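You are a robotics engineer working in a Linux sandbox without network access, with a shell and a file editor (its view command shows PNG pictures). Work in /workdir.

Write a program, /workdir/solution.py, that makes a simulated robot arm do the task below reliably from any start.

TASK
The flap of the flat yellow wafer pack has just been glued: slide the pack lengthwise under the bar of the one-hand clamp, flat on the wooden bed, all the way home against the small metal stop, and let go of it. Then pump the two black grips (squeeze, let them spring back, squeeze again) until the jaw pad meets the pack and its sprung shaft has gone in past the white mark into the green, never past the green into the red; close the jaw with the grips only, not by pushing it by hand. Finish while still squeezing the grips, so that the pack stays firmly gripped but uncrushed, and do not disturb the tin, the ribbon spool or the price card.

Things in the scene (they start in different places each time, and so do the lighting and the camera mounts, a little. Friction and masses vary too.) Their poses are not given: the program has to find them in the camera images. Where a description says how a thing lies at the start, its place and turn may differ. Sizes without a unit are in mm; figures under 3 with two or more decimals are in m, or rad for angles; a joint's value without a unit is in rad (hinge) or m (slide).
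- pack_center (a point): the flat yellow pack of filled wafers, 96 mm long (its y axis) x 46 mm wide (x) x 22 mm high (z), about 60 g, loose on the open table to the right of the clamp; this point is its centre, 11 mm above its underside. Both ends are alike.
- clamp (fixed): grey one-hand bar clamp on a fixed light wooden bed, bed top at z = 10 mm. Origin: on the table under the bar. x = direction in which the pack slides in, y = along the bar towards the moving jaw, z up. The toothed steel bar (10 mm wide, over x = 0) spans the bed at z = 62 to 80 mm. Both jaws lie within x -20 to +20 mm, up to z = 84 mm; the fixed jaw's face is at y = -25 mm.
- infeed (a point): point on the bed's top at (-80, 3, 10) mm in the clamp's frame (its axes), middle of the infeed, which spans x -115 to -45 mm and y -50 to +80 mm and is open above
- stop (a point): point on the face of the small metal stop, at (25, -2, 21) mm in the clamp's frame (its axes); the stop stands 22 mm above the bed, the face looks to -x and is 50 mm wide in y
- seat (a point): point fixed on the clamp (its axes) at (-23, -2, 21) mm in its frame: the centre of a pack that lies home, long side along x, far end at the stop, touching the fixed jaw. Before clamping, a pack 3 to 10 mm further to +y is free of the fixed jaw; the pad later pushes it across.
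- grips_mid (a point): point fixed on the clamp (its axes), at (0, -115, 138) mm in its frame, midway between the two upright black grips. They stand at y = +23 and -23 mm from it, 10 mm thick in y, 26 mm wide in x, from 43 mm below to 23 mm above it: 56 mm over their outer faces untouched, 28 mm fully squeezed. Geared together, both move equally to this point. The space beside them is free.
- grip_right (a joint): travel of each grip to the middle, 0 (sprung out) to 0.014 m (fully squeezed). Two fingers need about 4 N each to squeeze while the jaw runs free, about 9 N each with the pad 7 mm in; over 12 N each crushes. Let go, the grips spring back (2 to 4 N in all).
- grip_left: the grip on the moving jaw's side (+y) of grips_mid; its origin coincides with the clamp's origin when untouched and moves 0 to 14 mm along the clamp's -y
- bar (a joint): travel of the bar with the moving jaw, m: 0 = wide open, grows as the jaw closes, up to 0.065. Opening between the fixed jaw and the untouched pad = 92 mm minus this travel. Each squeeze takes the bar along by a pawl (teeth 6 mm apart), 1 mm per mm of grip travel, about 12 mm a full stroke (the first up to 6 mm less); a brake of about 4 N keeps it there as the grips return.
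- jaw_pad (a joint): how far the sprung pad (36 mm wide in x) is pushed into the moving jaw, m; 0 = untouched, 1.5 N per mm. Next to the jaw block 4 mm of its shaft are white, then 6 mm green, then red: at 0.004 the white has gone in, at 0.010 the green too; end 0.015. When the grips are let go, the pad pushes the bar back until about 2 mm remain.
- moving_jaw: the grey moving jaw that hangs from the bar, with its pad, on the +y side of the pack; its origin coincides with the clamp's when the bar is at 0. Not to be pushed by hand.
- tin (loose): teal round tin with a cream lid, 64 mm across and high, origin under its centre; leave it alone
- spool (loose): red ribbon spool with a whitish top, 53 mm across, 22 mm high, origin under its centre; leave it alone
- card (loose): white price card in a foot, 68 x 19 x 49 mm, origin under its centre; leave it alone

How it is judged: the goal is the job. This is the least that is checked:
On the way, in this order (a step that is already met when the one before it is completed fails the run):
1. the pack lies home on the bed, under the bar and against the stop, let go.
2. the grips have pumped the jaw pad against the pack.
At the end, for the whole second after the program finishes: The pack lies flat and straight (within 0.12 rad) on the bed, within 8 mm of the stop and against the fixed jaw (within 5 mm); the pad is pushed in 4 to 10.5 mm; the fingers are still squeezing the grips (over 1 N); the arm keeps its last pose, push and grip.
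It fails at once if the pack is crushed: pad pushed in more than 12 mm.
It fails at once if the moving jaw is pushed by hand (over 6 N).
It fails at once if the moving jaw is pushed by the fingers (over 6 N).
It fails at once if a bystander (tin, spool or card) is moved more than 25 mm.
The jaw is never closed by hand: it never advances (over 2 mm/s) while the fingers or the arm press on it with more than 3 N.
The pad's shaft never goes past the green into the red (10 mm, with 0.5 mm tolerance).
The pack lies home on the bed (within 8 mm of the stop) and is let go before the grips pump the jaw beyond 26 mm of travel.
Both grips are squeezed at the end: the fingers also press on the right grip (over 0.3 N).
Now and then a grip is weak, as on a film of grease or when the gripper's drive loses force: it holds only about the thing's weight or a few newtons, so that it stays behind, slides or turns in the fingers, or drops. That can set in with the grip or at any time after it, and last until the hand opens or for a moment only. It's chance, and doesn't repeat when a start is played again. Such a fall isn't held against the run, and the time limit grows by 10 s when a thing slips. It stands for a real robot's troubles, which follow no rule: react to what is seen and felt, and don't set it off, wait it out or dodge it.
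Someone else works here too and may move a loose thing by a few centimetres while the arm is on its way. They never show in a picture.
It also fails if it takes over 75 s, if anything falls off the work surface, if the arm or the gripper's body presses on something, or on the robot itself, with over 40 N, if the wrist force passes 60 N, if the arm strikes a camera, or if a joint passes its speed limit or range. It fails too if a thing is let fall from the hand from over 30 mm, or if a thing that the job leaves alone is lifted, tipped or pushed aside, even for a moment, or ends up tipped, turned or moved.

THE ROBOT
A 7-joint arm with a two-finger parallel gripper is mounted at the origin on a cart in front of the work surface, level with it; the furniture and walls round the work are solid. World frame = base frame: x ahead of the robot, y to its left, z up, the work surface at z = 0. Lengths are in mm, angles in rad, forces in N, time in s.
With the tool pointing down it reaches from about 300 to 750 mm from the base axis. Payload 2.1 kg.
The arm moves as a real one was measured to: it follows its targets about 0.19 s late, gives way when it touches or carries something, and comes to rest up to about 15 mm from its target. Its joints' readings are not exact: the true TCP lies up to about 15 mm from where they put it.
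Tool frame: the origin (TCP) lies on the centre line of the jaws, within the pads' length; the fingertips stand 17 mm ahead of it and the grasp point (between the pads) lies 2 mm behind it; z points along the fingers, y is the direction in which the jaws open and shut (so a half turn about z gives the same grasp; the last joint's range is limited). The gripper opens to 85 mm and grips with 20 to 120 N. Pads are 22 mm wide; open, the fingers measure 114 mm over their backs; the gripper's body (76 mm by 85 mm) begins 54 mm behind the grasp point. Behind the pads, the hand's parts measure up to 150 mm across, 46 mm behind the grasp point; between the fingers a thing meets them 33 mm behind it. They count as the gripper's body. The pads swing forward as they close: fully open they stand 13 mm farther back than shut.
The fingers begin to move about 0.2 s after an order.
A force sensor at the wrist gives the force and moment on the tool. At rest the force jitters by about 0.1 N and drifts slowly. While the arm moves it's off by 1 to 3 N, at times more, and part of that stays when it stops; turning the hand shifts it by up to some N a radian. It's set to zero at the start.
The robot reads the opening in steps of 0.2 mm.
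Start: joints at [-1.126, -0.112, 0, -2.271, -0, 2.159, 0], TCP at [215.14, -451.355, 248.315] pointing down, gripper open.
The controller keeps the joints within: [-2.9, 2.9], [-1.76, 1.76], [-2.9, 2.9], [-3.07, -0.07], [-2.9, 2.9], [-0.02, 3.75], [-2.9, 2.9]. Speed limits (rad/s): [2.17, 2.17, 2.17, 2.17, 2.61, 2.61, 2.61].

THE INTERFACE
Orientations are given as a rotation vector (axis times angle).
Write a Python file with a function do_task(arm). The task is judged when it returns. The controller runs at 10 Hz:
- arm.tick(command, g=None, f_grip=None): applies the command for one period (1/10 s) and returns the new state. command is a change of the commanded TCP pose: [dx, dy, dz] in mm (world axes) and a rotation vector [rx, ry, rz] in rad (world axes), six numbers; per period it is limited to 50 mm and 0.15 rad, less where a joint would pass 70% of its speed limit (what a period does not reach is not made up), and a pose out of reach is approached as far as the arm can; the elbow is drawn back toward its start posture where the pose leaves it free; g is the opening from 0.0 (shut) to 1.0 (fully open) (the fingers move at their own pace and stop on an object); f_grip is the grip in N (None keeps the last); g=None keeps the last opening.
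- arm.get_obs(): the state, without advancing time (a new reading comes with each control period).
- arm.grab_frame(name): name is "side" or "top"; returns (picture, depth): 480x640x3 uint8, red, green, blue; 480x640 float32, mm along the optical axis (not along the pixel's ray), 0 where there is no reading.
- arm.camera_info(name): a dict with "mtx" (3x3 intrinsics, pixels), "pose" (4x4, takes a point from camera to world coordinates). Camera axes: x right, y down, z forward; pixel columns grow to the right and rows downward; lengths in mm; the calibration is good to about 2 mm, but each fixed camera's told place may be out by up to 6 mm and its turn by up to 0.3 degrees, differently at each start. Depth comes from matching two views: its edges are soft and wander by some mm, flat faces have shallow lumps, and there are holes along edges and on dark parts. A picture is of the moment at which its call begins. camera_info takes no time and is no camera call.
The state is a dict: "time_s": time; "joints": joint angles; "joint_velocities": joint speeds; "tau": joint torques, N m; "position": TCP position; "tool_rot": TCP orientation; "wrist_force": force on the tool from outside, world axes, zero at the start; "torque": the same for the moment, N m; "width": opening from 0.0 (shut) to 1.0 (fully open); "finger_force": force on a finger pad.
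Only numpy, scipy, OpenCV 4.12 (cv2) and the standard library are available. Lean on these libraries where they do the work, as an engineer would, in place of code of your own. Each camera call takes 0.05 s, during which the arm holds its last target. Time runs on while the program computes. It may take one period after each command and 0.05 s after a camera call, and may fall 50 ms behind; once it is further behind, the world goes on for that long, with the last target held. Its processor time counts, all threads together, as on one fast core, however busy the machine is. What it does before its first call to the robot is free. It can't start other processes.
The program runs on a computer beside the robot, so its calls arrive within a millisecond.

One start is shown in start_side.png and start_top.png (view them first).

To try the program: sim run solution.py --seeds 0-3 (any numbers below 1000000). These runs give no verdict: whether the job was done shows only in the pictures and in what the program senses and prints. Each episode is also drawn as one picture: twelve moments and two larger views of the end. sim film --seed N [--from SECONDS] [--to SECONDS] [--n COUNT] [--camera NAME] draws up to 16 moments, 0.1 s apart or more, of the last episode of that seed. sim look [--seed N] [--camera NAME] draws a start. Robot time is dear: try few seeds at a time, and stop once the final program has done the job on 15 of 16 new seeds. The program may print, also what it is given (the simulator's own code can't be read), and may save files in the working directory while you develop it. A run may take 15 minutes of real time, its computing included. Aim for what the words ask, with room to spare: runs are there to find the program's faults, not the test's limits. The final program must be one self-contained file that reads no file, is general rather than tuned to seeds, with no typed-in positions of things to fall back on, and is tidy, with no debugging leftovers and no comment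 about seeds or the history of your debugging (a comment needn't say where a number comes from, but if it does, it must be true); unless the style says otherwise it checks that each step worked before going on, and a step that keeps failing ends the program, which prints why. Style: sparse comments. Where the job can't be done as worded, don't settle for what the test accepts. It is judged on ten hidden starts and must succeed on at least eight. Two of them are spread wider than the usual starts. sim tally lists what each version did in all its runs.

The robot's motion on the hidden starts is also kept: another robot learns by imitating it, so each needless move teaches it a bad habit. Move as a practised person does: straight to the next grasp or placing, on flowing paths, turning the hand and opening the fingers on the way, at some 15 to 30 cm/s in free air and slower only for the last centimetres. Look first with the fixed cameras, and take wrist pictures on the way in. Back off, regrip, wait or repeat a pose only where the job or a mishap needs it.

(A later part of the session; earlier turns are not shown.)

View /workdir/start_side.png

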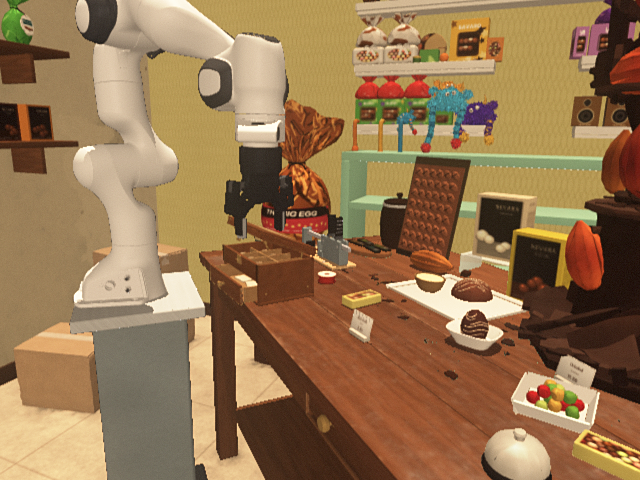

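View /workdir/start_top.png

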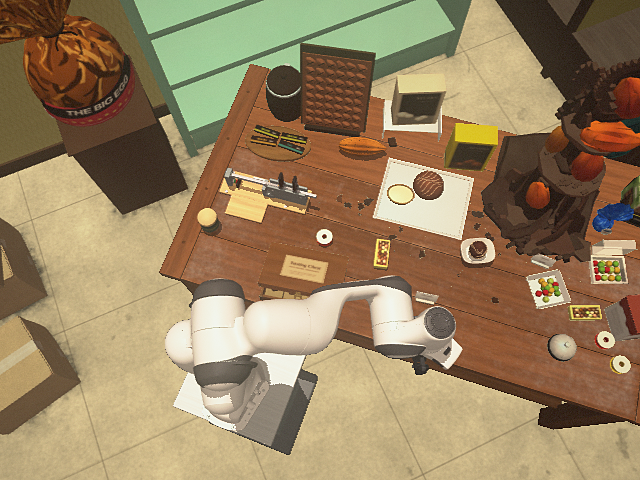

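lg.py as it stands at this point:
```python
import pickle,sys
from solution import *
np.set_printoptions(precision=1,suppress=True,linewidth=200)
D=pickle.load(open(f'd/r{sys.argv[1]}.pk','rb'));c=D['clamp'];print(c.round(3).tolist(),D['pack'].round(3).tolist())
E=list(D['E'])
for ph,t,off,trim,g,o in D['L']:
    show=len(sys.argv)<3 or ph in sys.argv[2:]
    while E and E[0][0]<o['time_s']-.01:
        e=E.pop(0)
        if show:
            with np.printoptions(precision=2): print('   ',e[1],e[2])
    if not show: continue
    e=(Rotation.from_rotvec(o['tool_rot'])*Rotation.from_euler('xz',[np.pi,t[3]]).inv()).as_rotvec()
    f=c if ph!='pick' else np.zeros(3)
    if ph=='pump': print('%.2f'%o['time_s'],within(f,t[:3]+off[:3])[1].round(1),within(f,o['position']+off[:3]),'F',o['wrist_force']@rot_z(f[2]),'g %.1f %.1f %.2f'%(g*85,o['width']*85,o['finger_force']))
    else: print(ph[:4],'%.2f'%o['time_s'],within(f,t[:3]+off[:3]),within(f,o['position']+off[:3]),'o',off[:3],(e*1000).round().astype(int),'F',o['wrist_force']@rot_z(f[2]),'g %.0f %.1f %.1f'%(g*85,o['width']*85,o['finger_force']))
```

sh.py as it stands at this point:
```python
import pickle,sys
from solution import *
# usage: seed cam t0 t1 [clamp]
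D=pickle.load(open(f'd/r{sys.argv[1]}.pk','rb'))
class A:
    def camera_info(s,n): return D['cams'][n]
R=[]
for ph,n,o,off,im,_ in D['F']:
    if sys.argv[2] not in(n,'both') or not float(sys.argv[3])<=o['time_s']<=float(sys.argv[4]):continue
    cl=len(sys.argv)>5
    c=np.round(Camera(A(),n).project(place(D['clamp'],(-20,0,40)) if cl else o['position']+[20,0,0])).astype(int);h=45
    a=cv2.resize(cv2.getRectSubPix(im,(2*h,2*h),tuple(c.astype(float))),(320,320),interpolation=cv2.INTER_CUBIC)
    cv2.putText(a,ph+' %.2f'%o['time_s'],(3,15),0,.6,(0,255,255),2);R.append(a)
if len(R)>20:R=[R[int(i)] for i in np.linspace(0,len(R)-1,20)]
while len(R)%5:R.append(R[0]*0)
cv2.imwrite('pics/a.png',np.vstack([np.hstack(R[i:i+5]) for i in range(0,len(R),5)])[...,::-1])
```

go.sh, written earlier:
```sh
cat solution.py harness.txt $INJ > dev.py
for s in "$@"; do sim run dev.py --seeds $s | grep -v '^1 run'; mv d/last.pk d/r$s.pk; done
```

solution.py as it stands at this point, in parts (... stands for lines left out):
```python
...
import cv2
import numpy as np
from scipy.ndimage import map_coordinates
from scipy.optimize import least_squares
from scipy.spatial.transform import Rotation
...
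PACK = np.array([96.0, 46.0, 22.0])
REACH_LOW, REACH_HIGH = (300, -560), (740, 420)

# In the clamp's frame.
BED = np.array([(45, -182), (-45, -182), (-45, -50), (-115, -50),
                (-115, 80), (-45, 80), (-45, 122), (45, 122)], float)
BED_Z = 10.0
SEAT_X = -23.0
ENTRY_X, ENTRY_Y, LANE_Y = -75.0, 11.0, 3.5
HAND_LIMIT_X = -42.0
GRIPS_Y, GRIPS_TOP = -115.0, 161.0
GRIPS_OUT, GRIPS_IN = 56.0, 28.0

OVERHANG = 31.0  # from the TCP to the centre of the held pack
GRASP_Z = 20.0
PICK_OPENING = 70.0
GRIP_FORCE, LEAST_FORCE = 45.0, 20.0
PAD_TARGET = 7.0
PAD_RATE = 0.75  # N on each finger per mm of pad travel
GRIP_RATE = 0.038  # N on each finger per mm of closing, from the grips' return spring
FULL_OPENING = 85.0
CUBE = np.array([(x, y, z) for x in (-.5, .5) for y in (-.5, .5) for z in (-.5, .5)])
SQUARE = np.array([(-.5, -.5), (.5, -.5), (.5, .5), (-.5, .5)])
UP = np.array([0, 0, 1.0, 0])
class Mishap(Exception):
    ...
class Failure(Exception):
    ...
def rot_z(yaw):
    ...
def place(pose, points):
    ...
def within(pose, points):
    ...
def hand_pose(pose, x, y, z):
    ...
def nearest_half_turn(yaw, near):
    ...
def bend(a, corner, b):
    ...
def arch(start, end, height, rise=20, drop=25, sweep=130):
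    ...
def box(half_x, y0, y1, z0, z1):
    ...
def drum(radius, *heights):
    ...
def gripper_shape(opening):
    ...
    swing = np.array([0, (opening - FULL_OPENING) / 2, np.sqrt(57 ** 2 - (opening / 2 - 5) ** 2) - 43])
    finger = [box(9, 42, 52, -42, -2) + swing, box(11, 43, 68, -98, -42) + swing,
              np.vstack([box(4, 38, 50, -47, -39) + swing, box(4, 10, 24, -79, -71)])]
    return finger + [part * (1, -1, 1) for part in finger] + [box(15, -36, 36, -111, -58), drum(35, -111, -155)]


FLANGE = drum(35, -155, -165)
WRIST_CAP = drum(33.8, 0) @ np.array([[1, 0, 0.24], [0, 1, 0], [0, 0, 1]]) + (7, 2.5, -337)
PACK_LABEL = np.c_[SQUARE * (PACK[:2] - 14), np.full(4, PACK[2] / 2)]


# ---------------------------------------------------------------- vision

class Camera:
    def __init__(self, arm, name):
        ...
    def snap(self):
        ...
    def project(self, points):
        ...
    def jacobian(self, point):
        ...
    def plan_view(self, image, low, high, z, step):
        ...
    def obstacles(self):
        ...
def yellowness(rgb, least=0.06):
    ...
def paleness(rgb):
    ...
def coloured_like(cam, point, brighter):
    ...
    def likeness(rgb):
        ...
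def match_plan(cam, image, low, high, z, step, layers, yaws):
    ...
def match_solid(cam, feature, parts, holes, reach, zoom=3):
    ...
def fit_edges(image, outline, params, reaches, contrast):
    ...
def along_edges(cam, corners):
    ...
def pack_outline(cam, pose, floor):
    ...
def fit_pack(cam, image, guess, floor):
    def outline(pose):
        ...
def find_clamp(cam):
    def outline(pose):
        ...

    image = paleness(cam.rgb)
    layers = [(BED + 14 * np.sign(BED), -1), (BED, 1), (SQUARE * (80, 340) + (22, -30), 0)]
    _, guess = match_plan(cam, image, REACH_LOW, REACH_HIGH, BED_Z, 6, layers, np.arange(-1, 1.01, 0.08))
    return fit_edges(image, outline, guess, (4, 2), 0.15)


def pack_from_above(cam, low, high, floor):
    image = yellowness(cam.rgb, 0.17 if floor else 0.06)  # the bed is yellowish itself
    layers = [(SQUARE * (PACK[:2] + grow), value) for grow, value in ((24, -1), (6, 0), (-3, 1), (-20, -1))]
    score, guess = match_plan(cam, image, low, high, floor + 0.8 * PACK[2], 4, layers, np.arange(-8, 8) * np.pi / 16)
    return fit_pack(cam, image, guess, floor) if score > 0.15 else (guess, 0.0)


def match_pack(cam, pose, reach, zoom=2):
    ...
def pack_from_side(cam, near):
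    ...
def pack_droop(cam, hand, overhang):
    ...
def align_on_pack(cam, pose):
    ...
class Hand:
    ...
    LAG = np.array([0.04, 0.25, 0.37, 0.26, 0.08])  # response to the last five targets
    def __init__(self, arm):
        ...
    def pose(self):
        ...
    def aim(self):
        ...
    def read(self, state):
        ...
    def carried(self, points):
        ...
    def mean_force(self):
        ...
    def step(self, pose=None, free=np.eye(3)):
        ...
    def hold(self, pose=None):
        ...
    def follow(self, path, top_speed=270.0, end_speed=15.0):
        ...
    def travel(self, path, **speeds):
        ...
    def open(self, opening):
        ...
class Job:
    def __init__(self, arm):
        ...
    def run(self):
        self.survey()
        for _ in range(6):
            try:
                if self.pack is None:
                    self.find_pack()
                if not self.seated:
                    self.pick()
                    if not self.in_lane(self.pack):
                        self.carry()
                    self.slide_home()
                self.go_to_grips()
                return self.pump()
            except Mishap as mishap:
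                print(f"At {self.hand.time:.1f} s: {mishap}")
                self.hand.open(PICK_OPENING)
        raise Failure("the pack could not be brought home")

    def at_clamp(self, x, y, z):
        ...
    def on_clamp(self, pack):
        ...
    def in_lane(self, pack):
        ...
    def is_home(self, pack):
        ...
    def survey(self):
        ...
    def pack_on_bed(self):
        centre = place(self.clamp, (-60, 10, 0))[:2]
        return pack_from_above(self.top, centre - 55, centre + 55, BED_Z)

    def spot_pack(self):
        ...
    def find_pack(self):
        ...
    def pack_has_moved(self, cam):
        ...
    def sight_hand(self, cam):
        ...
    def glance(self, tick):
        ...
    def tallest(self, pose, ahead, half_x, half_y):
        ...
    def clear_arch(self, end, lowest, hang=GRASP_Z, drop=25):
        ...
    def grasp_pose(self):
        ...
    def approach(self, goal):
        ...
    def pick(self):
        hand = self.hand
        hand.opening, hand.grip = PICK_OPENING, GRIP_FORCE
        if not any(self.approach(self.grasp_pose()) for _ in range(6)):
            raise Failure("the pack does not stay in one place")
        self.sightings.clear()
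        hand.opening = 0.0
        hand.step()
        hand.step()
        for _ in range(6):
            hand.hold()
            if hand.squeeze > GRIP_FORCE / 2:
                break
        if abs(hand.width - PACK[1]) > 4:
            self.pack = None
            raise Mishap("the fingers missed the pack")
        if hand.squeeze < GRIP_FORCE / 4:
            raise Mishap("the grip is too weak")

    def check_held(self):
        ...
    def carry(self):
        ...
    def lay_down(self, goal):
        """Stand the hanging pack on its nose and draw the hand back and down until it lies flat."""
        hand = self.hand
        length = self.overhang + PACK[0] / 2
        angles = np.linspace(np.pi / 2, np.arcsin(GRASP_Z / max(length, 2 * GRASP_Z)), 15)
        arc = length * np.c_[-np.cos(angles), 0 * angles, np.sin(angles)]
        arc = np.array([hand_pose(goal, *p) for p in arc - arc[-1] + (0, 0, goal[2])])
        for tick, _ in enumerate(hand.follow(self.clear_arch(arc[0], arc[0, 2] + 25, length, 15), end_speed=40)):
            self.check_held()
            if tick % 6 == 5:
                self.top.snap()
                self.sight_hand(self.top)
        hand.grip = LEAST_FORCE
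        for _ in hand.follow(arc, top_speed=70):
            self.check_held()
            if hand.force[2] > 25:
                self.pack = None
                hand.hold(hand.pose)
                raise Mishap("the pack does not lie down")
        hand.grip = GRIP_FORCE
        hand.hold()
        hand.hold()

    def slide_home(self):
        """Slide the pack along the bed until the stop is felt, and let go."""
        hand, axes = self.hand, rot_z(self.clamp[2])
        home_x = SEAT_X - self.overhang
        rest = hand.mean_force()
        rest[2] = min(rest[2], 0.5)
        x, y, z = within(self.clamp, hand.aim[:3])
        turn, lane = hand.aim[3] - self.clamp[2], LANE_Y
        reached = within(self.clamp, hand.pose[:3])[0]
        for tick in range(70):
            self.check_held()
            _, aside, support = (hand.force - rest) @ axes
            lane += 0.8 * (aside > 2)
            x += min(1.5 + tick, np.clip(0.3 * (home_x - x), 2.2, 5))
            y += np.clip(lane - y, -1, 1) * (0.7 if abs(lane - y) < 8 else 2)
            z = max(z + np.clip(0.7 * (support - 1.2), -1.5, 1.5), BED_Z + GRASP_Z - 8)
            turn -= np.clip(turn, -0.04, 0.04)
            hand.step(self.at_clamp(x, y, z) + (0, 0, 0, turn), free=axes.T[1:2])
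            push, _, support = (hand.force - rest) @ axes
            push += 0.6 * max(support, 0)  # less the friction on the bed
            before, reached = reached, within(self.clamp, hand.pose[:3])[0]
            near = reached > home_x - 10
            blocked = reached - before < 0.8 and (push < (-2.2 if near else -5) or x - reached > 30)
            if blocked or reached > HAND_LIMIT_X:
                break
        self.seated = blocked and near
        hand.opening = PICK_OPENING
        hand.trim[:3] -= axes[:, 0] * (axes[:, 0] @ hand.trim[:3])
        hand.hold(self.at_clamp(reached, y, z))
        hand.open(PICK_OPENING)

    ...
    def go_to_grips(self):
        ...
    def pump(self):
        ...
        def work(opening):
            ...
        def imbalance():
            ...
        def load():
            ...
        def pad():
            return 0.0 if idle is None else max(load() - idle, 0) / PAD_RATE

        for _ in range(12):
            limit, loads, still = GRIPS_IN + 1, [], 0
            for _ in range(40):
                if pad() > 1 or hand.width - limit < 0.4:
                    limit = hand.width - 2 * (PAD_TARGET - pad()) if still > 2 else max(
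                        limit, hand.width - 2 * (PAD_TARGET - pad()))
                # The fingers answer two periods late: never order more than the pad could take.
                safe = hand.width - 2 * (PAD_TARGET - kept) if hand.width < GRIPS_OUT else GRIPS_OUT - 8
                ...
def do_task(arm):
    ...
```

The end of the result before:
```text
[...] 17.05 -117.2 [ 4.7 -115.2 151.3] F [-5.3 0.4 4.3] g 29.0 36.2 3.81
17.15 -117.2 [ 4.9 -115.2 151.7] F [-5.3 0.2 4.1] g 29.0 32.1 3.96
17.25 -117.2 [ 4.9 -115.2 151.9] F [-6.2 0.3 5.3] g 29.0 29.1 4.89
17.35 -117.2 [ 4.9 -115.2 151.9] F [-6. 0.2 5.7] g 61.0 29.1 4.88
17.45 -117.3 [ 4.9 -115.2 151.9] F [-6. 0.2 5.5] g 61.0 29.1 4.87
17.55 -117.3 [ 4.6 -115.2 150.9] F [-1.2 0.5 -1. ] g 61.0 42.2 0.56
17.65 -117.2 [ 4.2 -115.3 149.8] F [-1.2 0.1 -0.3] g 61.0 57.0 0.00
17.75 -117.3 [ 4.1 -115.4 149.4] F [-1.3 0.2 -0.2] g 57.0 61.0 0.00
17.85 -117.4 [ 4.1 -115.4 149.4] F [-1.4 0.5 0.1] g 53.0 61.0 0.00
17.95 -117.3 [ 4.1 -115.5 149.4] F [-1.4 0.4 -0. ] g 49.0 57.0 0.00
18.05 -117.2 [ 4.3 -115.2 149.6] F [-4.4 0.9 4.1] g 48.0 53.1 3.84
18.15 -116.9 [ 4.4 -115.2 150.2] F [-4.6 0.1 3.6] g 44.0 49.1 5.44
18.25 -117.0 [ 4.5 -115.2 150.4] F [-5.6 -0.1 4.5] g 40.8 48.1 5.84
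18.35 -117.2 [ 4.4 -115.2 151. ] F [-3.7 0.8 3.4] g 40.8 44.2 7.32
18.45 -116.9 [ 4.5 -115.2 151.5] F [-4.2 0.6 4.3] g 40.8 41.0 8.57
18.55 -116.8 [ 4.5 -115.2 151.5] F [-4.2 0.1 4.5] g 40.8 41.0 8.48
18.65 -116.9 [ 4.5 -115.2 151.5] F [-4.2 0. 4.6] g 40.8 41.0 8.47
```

```bash
cd /workdir; python3 - <<'E'
s=open('solution.py').read()
a="safe = hand.width - 2 * (PAD_TARGET - kept) if hand.width < GRIPS_OUT else GRIPS_OUT - 8"
assert a in s
s=s.replace(a,"safe = min(hand.width, GRIPS_OUT) - 2 * (PAD_TARGET - kept)")
open('solution.py','w').write(s)
E
cat > sm.py <<'E'
import pickle,sys
from solution import *
np.set_printoptions(precision=1,suppress=True,linewidth=220)
for s in sys.argv[1:]:
    D=pickle.load(open(f'd/r{s}.pk','rb'));c=D['clamp'];L=D['L']
    P=lambda l:within(c,l[5]['position']+l[2][:3]); ph=lambda n:[l for l in L if l[0]==n]
    print(s,'clamp',c.round(2).tolist(),'pack',None if D['pack'] is None else D['pack'].round(2).tolist())
    try:
        p=ph('pick');l=p[-3];print('  pick err',(l[5]['position']-l[1][:3])@rot_z(l[1][3]),'off',l[2][:3],'Fz %.1f'%max(x[5]['wrist_force'][2] for x in p[-6:]+ph('carry')[:2]),'h %.0f'%max(P(x)[2] for x in ph('carry')),end=' ')
        sl=ph('slide_home');print('entry',P(sl[0]),'stop',P(sl[-4]),'Fz %.1f'%max(x[5]['wrist_force'][2] for x in sl),end=' ')
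        t=sl[-1][5]['time_s'];v=[e[2] for e in D['E'] if e[0]>t and e[1]=='pack_from_above'];b=max(v,key=lambda v:v[1])
        print('seen',within(c,(*b[0][:2],0))[:2],'%.2f sh %.2f'%(nearest_half_turn(b[0][2]-c[2],0),b[1]),end=' ')
        u=ph('pump');print('grips',P(u[2]),P(u[-1]),'F %.1f w %.1f'%(u[-1][5]['finger_force'],u[-1][5]['width']*85))
    except Exception as e: print('..',repr(e))
E
bash go.sh 0 2 4 5 7; python3 sm.py 3 0 2 4 5 7
```

```text
seed 0: ran (18.5 s, 0.05 s of it while the program computed)
  peaks (forces smoothed over 0.04 s; joint_speed as a share of its limit): {'wrist_N': 8.44, 'joint_speed': 0.38}
  printed:
    Clamped after 17.1 s, with the pad about 6.6 mm in.
seed 0 drawn, picture: /workdir/pics/film_14_0.png
seed 2: ran (18.56 s, 0.06 s of it while the program computed)
  peaks (forces smoothed over 0.04 s; joint_speed as a share of its limit): {'wrist_N': 8.81, 'joint_speed': 0.32}; upsets: ['pack was moved 19 mm at 1.6 s']
  printed:
    Clamped after 17.1 s, with the pad about 6.6 mm in.
seed 2 drawn, picture: /workdir/pics/film_15_2.png
seed 4: ran (18.35 s)
  peaks (forces smoothed over 0.04 s; joint_speed as a share of its limit): {'wrist_N': 8.32, 'joint_speed': 0.29}
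  printed:
    Clamped after 16.9 s, with the pad about 6.5 mm in.
seed 4 drawn, picture: /workdir/pics/film_16_4.png
seed 5: ran (20.55 s, 0.05 s of it while the program computed)
  peaks (forces smoothed over 0.04 s; joint_speed as a share of its limit): {'wrist_N': 8.51, 'joint_speed': 0.31}
  printed:
    Clamped after 19.1 s, with the pad about 6.6 mm in.
seed 5 drawn, picture: /workdir/pics/film_17_5.png
seed 7: ran (18.75 s)
  peaks (forces smoothed over 0.04 s; joint_speed as a share of its limit): {'wrist_N': 8.6, 'joint_speed': 0.32}
  printed:
    Clamped after 17.4 s, with the pad about 6.3 mm in.
seed 7 drawn, picture: /workdir/pics/film_18_7.png
3 clamp [528.64, 175.27, 0.04] pack [478.87, -299.35, -0.43]
  pick err [ 2.1 -0.1  0.1] off [-3.6  2.  -8.5] Fz 1.4 h 243 entry [-108.1    9.1   34.6] stop [-50.7   4.   31.1] Fz 2.0 seen [-21.    4.4] -0.00 sh 0.57 grips [   1.  -113.4  146.9] [   4.5 -115.2  151.5] F 8.5 w 41.0
0 clamp [590.02, 161.78, -0.21] pack [517.16, -240.49, 0.45]
  pick err [ 1.2 -2.9  0.3] off [ 1.1  4.2 -6.8] Fz 0.8 h 233 entry [-107.9   10.3   36.3] stop [-51.5   5.2  32. ] Fz 3.8 seen [-20.8   6.4] -0.03 sh 0.61 grips [   1.5 -114.2  146.2] [   0.4 -118.4  151.1] F 8.5 w 40.8
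2 clamp [548.57, 134.74, -0.18] pack [551.51, -337.08, 0.07]
  pick err [ 1.7 -1.7 -1.7] off [ 1.8  7.1 -6.1] Fz 1.3 h 222 entry [-108.5   10.    34.5] stop [-50.4   5.   28.4] Fz 2.3 seen [-18.6   7.3] -0.03 sh 0.56 grips [   2.4 -113.8  146. ] [   3.5 -118.   151.1] F 8.5 w 41.0
4 clamp [613.17, 149.6, -0.19] pack [526.26, -335.2, 0.07]
  pick err [ 1.  -2.   1.3] off [-13.    5.9  -5.8] Fz 2.5 h 222 entry [-106.3   10.3   35.2] stop [-51.5   4.6  32.2] Fz 3.2 seen [-21.3   9.2] 0.03 sh 0.59 grips [   0.6 -113.2  147.6] [   5.4 -118.9  152.4] F 8.5 w 41.0
5 clamp [638.19, 203.47, -0.1] pack [534.4, -391.56, 0.38]
  pick err [ 0.7 -3.2  0.4] off [-7.3  6.3 -6.7] Fz 0.8 h 232 entry [-104.8   11.3   35.9] stop [-50.9   5.2  32.2] Fz 2.3 seen [-21.6  10.1] 0.06 sh 0.43 grips [   1.2 -112.7  148.5] [   6.1 -118.8  152.5] F 8.5 w 41.0
7 clamp [612.03, 224.4, -0.12] pack [520.99, -200.89, 0.1]
  pick err [ 1.2 -1.4  1.3] off [-2.7  6.8 -5.4] Fz 2.6 h 233 entry [-104.3   12.2   38.2] stop [-50.8   5.   38.9] Fz 3.6 seen [-21.7   9.4] -0.01 sh 0.51 grips [   0.4 -113.   146.4] [   4.  -118.9  152.6] F 8.8 w 29.3
```

```bash
cd /workdir; python3 lg.py 7 pick carry slide_home | tr -s ' ' | awk 'NR>22&&NR<46 || NR>84'; python3 sh.py 7 side 1.5 8
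```

View /workdir/pics/a.png

```text
pick 1.70 [ 437.3 -251.3 173.3] [ 400.7 -277. 192.8] o [ 1.7 7.5 -5.9] [ -8 6 -151] F [-1. 0.4 0.5] g 70 69.9 0.0
 pack_from_above (array([ 430.99, -114.89, 0.39]), 0.0)
pick 1.85 [ 459. -231.8 153.7] [ 422.3 -253.3 179.4] o [ 0.5 6.7 -6.1] [ -4 1 -144] F [-2.8 0.2 0.1] g 70 69.9 0.0
pick 1.95 [ 470.6 -221.4 137.4] [ 436.7 -239.5 169.4] o [ 0.5 6.7 -6.1] [ 0 -4 -130] F [-0.6 2.5 -1.4] g 70 69.9 0.0
 pack_from_side (array([ 520.53, -201.83, 0.22]), np.float64(0.7012987012987013))
pick 2.10 [ 482.4 -210.8 110.6] [ 457.7 -220.5 148.7] o [ 0.6 6.6 -6.1] [ 3 -6 -95] F [-1.7 1.7 -0.3] g 70 69.9 0.0
pick 2.20 [ 486.8 -206.9 92.8] [ 467.8 -212.7 132.7] o [ 0.6 6.6 -6.1] [ 2 -6 -70] F [-2.6 1.2 -0.6] g 70 69.9 0.0
 pack_from_side (array([ 520.43, -201.71, 0.17]), np.float64(0.6493506493506493))
pick 2.35 [ 489.7 -204.3 68.8] [ 478.5 -203.7 104.1] o [ 0.6 6.6 -6.1] [ 6 -3 -36] F [-2.3 2.1 -0.7] g 70 69.9 0.0
pick 2.45 [ 490.1 -203.9 55.2] [ 482.8 -201. 86.6] o [ 0.6 6.6 -6.1] [ 9 -3 -18] F [-1.2 2. 0.8] g 70 69.9 0.0
 pack_from_above (array([ 522.66, -201.81, 0.07]), np.float64(0.2676056338028169))
pick 2.60 [ 490.1 -203.9 39.1] [ 484.9 -201. 61.7] o [-0.1 6.3 -6.3] [13 -1 -3] F [-2.5 0.8 -0.3] g 70 69.9 0.0
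pick 2.70 [ 490.1 -203.9 31.2] [ 486. -202.1 49.2] o [-0.1 6.3 -6.3] [13 0 3] F [-1.5 1.3 0.7] g 70 69.9 0.0
 pack_from_side (array([ 520.5 , -201.32, 0.19]), np.float64(0.5454545454545454))
pick 2.85 [ 490.1 -203.9 23.6] [ 486.1 -203.2 33.5] o [-1.5 6.8 -6.9] [13 1 8] F [-2.1 1.3 -0.9] g 70 69.9 0.0
pick 2.95 [ 490.1 -203.9 21.6] [ 487.6 -203.9 27.3] o [-1.5 6.8 -6.9] [13 1 10] F [-2.5 0.8 0. ] g 70 69.9 0.0
 pack_from_side (array([ 520.56, -201.95, 0.21]), np.float64(0.5584415584415584))
pick 3.10 [ 490.1 -203.9 20. ] [ 489. -204.8 23.6] o [-2.7 6.8 -5.4] [10 1 12] F [-2.3 0.8 -0.8] g 70 69.9 0.0
pick 3.20 [ 490.1 -203.9 20. ] [ 490.4 -205. 22.1] o [-2.7 6.8 -5.4] [ 8 0 13] F [-2.2 0.8 -0.1] g 0 69.9 0.0
pick 3.30 [ 490.1 -203.9 20. ] [ 491.5 -205.2 21.3] o [-2.7 6.8 -5.4] [ 5 0 13] F [-2.3 0.9 0. ] g 0 69.9 0.0
pick 3.40 [ 490.1 -203.9 20. ] [ 491.9 -205.1 21.1] o [-2.7 6.8 -5.4] [ 2 0 12] F [-2.5 1.1 0.3] g 0 57.0 0.0
pick 3.50 [ 490.1 -203.9 20. ] [ 492.6 -205.3 21.7] o [-2.7 6.8 -5.4] [-1 -1 11] F [-1.9 0.9 1.4] g 0 45.1 48.1
carr 3.60 [ -71.9 -439.5 20. ] [ -68.6 -440.7 22. ] o [-2.7 6.8 -5.4] [-4 -1 11] F [-2.6 1.2 -0.6] g 0 45.1 48.1
slid 7.35 [-104.5 10.3 34.6] [-104.3 12.2 38.2] o [-6.5 1.3 -5.4] [ 2 6 -3] F [-1.5 1.8 -0.1] g 0 44.9 53.6
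slid 7.45 [-102. 9.6 33.6] [-103.2 12. 38. ] o [-6.5 1.3 -5.4] [-1 2 -2] F [-2.3 1. -0.2] g 0 44.9 53.5
slid 7.55 [-98.5 8.9 32.5] [-101.6 11.2 37.7] o [-6.5 1.3 -5.4] [-4 -1 -3] F [-2.6 0.8 0.3] g 0 44.9 53.5
slid 7.65 [-94. 8.2 31.8] [-99.1 10.1 37.5] o [-6.5 1.3 -5.4] [-6 -5 -5] F [-2.1 1.6 -0. ] g 0 44.9 53.5
slid 7.75 [-89. 7.5 30.9] [-95.4 8.8 37.2] o [-6.5 1.3 -5.4] [-9 -8 -9] F [-2.1 1.3 0.1] g 0 44.9 53.5
slid 7.85 [-84. 6.8 30. ] [-90.5 7.6 36.9] o [-6.5 1.3 -5.4] [-10 -12 -11] F [-2.1 1.4 0.7] g 0 44.9 53.6
slid 7.95 [-79. 6.1 29.5] [-84.9 6.6 36.6] o [-6.5 1.3 -5.4] [-10 -16 -9] F [-2.7 1.1 1.5] g 0 44.9 53.7
slid 8.05 [-74. 5.4 29.7] [-79. 6.1 36.3] o [-6.5 1.3 -5.4] [ -6 -20 -8] F [-3.1 1.1 2. ] g 0 44.9 53.7
slid 8.15 [-69. 4.7 30.1] [-73. 6. 36.2] o [-6.5 1.3 -5.4] [ -2 -22 -6] F [-3.3 1.1 1.7] g 0 44.9 53.7
slid 8.25 [-64.5 4. 30.4] [-67. 6.1 36.1] o [-6.5 1.3 -5.4] [ 3 -26 -5] F [-2.4 0.5 1.8] g 0 44.9 53.7
slid 8.35 [-61.4 3.6 30.7] [-61.6 5.9 36.2] o [-6.5 1.3 -5.4] [ 6 -26 -3] F [-1.9 0.8 1. ] g 0 44.9 53.8
slid 8.45 [-59.1 3.5 30.5] [-57.2 5.5 36.5] o [-6.5 1.3 -5.4] [ 7 -23 -2] F [-2.5 1.4 1.9] g 0 44.9 53.7
slid 8.55 [-56.9 3.5 30.9] [-53.8 5.1 36.7] o [-6.5 1.3 -5.4] [ 7 -18 -1] F [-2.7 1.3 2.4] g 0 44.9 53.8
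slid 8.65 [-54.7 3.5 31.6] [-51.2 5. 37.1] o [-6.5 1.3 -5.4] [ 6 -14 -1] F [-5.3 2. 3.3] g 0 44.9 53.8
slid 8.75 [-52.5 3.5 33. ] [-51.1 5. 37.3] o [-6.5 1.3 -5.4] [ 3 -5 -1] F [-5.2 0.6 3.6] g 0 44.9 53.9
slid 8.85 [-50.3 3.5 34.5] [-51. 5. 38.2] o [-6.5 1.3 -5.4] [ 1 2 -1] F [-5.3 1.2 2.3] g 0 44.9 53.8
slid 8.95 [-48.1 3.5 35.2] [-50.9 5. 38.6] o [-6.5 1.3 -5.4] [ 0 8 -1] F [-6.5 1. 2.8] g 0 44.9 53.8
slid 9.05 [-50.9 3.5 35.2] [-50.8 5. 38.9] o [-6.5 1.3 -5.4] [-1 13 -1] F [-6.3 1.2 2.6] g 70 44.9 53.8
slid 9.15 [-50.9 3.5 35.2] [-51. 5.1 38.8] o [-6.5 1.3 -5.4] [-2 14 -1] F [-4. 0.1 3.3] g 70 44.9 53.9
slid 9.25 [-50.9 3.5 35.2] [-51.2 4.7 38.2] o [-6.5 1.3 -5.4] [-4 14 0] F [-2. 1.2 -0.4] g 70 58.0 0.0
slid 9.35 [-50.9 3.5 35.2] [-51.2 4.2 37.6] o [-6.5 1.3 -5.4] [-6 14 1] F [-2. 1. -0.2] g 70 69.7 0.0
```

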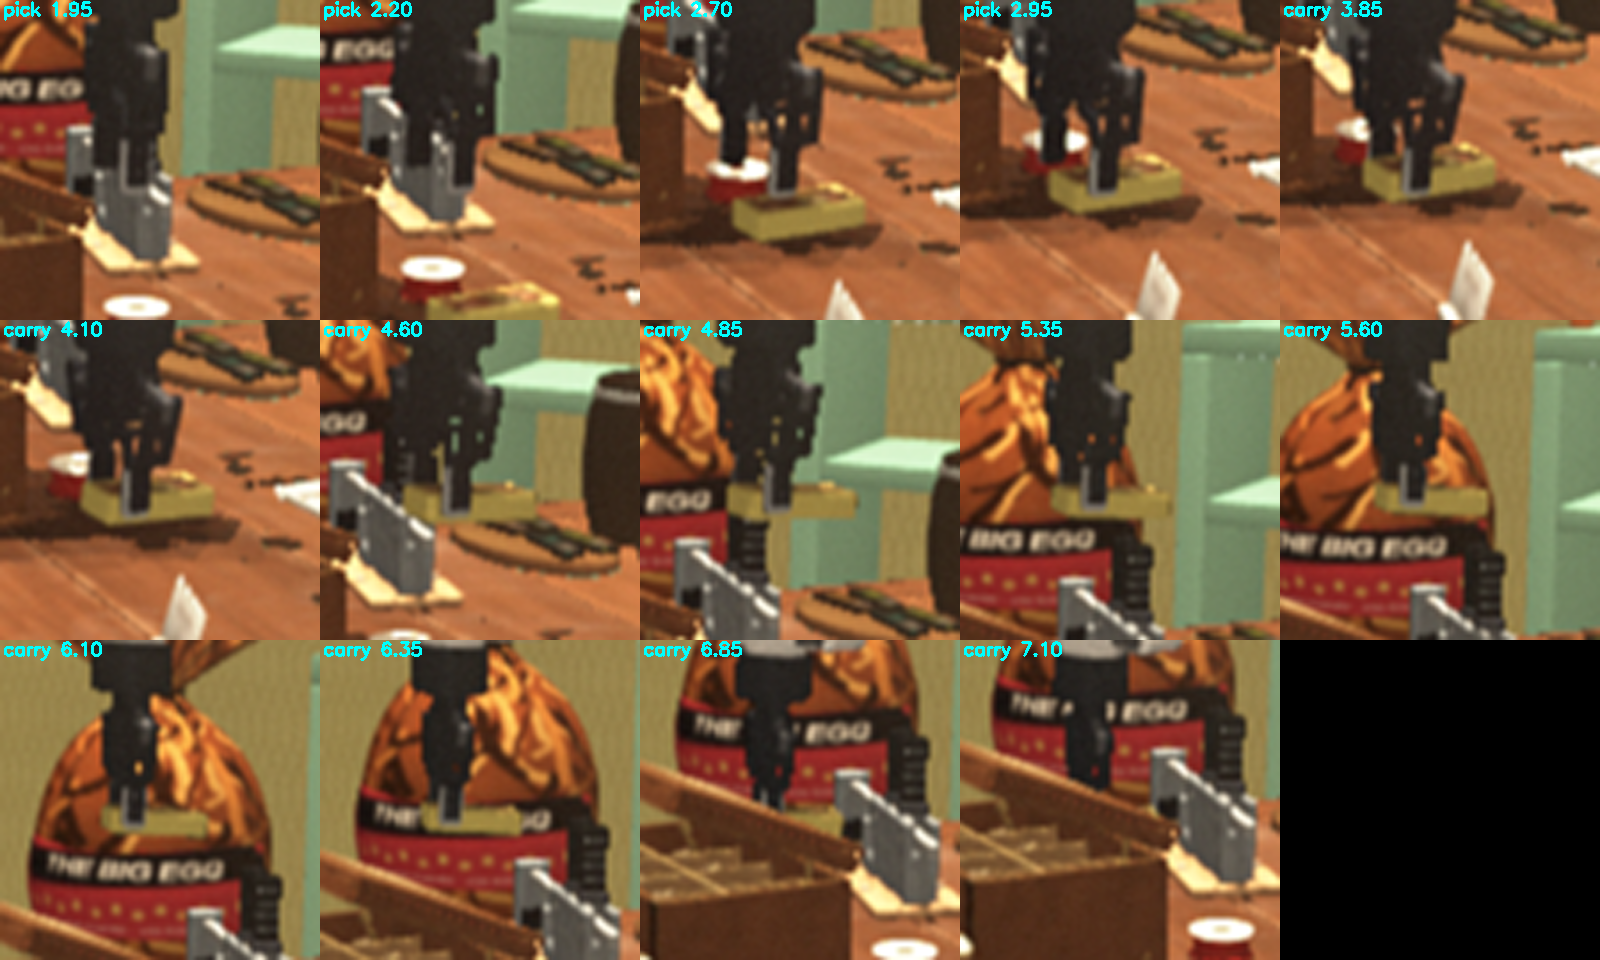

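```bash
cd /workdir; cat > ed.py <<'E'
s=open('solution.py').read()
def rep(a,b):
    global s
    assert s.count(a)==1,(s.count(a),a)
    s=s.replace(a,b); open('solution.py','w').write(s)
def between(a,b,new):
    global s
    i=s.index(a);j=s.index(b,i);s=s[:i]+new+s[j:]; open('solution.py','w').write(s)
E
python3 - <<'E'
from ed import *
rep("(7, 2.5, -337)","(8, 5, -337)")
rep("support - 1.2","support - 2")
rep("        home_x = SEAT_X - self.overhang\n","        hand.grip = LEAST_FORCE  # lets the bed level the pack\n        home_x = SEAT_X - self.overhang\n")
rep("        hand.grip = GRIP_FORCE\n        hand.hold()\n","        hand.hold()\n")
rep("-75.0, 11.0, 3.5","-75.0, 10.0, 2.5")
E
bash go.sh 10 11 12 13 14 15 16 17 | grep -v drawn; python3 sm.py 10 11 12 13 14 15 16 17
```

```text
seed 10: ran (18.55 s, 0.05 s of it while the program computed)
  peaks (forces smoothed over 0.04 s; joint_speed as a share of its limit): {'wrist_N': 9.36, 'joint_speed': 0.36}
  printed:
    Clamped after 17.1 s, with the pad about 6.3 mm in.
seed 11: ran (19.7 s, 0.05 s of it while the program computed)
  peaks (forces smoothed over 0.04 s; joint_speed as a share of its limit): {'wrist_N': 8.68, 'joint_speed': 0.35}
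  printed:
    Clamped after 18.2 s, with the pad about 6.6 mm in.
seed 12: ran (19.25 s, 0.05 s of it while the program computed)
  peaks (forces smoothed over 0.04 s; joint_speed as a share of its limit): {'wrist_N': 8.88, 'joint_speed': 0.32}
  printed:
    Clamped after 17.8 s, with the pad about 6.3 mm in.
seed 13: ran (20.37 s, 0.07 s of it while the program computed)
  peaks (forces smoothed over 0.04 s; joint_speed as a share of its limit): {'wrist_N': 8.55, 'joint_speed': 0.35}; upsets: ['pack was moved 32 mm at 1.3 s']
  printed:
    Clamped after 18.9 s, with the pad about 6.6 mm in.
seed 14: ran (17.6 s)
  peaks (forces smoothed over 0.04 s; joint_speed as a share of its limit): {'wrist_N': 9.5, 'joint_speed': 0.3}
  printed:
    Clamped after 16.2 s, with the pad about 6.4 mm in.
seed 15: ran (18.5 s)
  peaks (forces smoothed over 0.04 s; joint_speed as a share of its limit): {'wrist_N': 8.45, 'joint_speed': 0.34}
  printed:
    Clamped after 17.1 s, with the pad about 6.6 mm in.
seed 16: ran (18.15 s)
  peaks (forces smoothed over 0.04 s; joint_speed as a share of its limit): {'wrist_N': 9.16, 'joint_speed': 0.35}; upsets: ['pack was moved 20 mm at 1.4 s']
  printed:
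    Clamped after 16.8 s, with the pad about 6.6 mm in.
seed 17: ran (18.4 s)
  peaks (forces smoothed over 0.04 s; joint_speed as a share of its limit): {'wrist_N': 9.61, 'joint_speed': 0.29}
  printed:
    Clamped after 17.0 s, with the pad about 6.3 mm in.
10 clamp [581.3, 119.1, -0.16] pack [535.37, -234.74, 0.38]
  pick err [ 0.8 -2.3  0.2] off [-1.5  9.8 -8.1] Fz 1.3 h 233 entry [-109.8    8.7   36. ] stop [-54.4   2.8  32. ] Fz 4.2 seen [-19.1   7.6] 0.09 sh 0.31 grips [   0.9 -114.5  147.9] [   4.3 -118.   152.7] F 8.8 w 29.3
11 clamp [526.43, 179.39, -0.21] pack [481.07, -308.54, 0.3]
  pick err [ 1.  -2.3 -0.2] off [-14.1   8.7  -7. ] Fz 0.8 h 222 entry [-108.7    9.2   34.9] stop [-55.9   5.   30. ] Fz 4.8 seen [-22.3   9.5] 0.11 sh 0.50 grips [   2.1 -114.   146.4] [   0.1 -114.1  150.5] F 8.5 w 40.8
12 clamp [603.95, 219.34, -0.14] pack [526.03, -386.15, 0.38]
  pick err [ 0.6 -2.8  0.7] off [-1.9 11.5 -7.3] Fz 1.6 h 232 entry [-105.5   10.5   36.3] stop [-54.6   5.1  31.4] Fz 3.4 seen [-21.    8.7] 0.07 sh 0.54 grips [  -0.5 -114.8  146.8] [   3.7 -117.9  153.1] F 8.8 w 29.3
13 clamp [632.67, 225.68, -0.1] pack [513.2, -379.03, 0.6]
  pick err [ 0.9 -2.3  2.5] off [ 2.2 10.  -5.7] Fz 6.1 h 233 entry [-105.4   10.1   37. ] stop [-55.    4.3  35.1] Fz 3.8 seen [-20.3   8.1] 0.10 sh 0.33 grips [   0.8 -114.1  147.6] [   5.6 -116.8  152.6] F 8.5 w 41.2
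14 clamp [585.45, 199.99, 0.17] pack [523.86, -220.51, 0.17]
  pick err [ 1.5 -1.9  0.3] off [-7.4 16.2 -7.3] Fz 2.9 h 151 entry [-107.8    8.    35. ] stop [-52.5   1.8  31.8] Fz 6.4 seen [-20.1   2. ] -0.00 sh 0.54 grips [   1.3 -114.5  149.2] [   3.9 -115.5  151.9] F 8.4 w 41.2
15 clamp [577.5, 202.1, -0.2] pack [532.8, -289.81, 0.32]
  pick err [ 0.9 -2.6  0.1] off [-5.5 13.2 -7.5] Fz 1.7 h 222 entry [-107.2    9.4   35.9] stop [-53.4   5.7  30. ] Fz 5.2 seen [-19.2   6.6] 0.02 sh 0.26 grips [   1.5 -115.   146.6] [  -0.7 -116.   150.9] F 8.6 w 40.8
16 clamp [618.26, 113.74, -0.06] pack [536.39, -235.36, 0.44]
  pick err [ 0.8 -1.9  0.1] off [-6.8  3.  -8.5] Fz 1.7 h 243 entry [-110.4    9.    36.7] stop [-56.4   2.9  32.1] Fz 3.2 seen [-20.9   1.1] -0.01 sh 0.59 grips [   2.4 -115.1  148.8] [   5.2 -114.4  151.9] F 8.6 w 40.8
17 clamp [619.33, 125.67, -0.06] pack [528.09, -313.45, -0.59]
  pick err [ 2.8 -0.5  0.4] off [-10.3  11.5  -7.2] Fz 1.2 h 243 entry [-108.7    9.4   37.1] stop [-51.2   2.7  38.7] Fz 3.3 seen [-17.2   4. ] -0.05 sh 0.34 grips [   1.9 -113.3  149.1] [   5.  -116.   152.8] F 8.8 w 29.3
```

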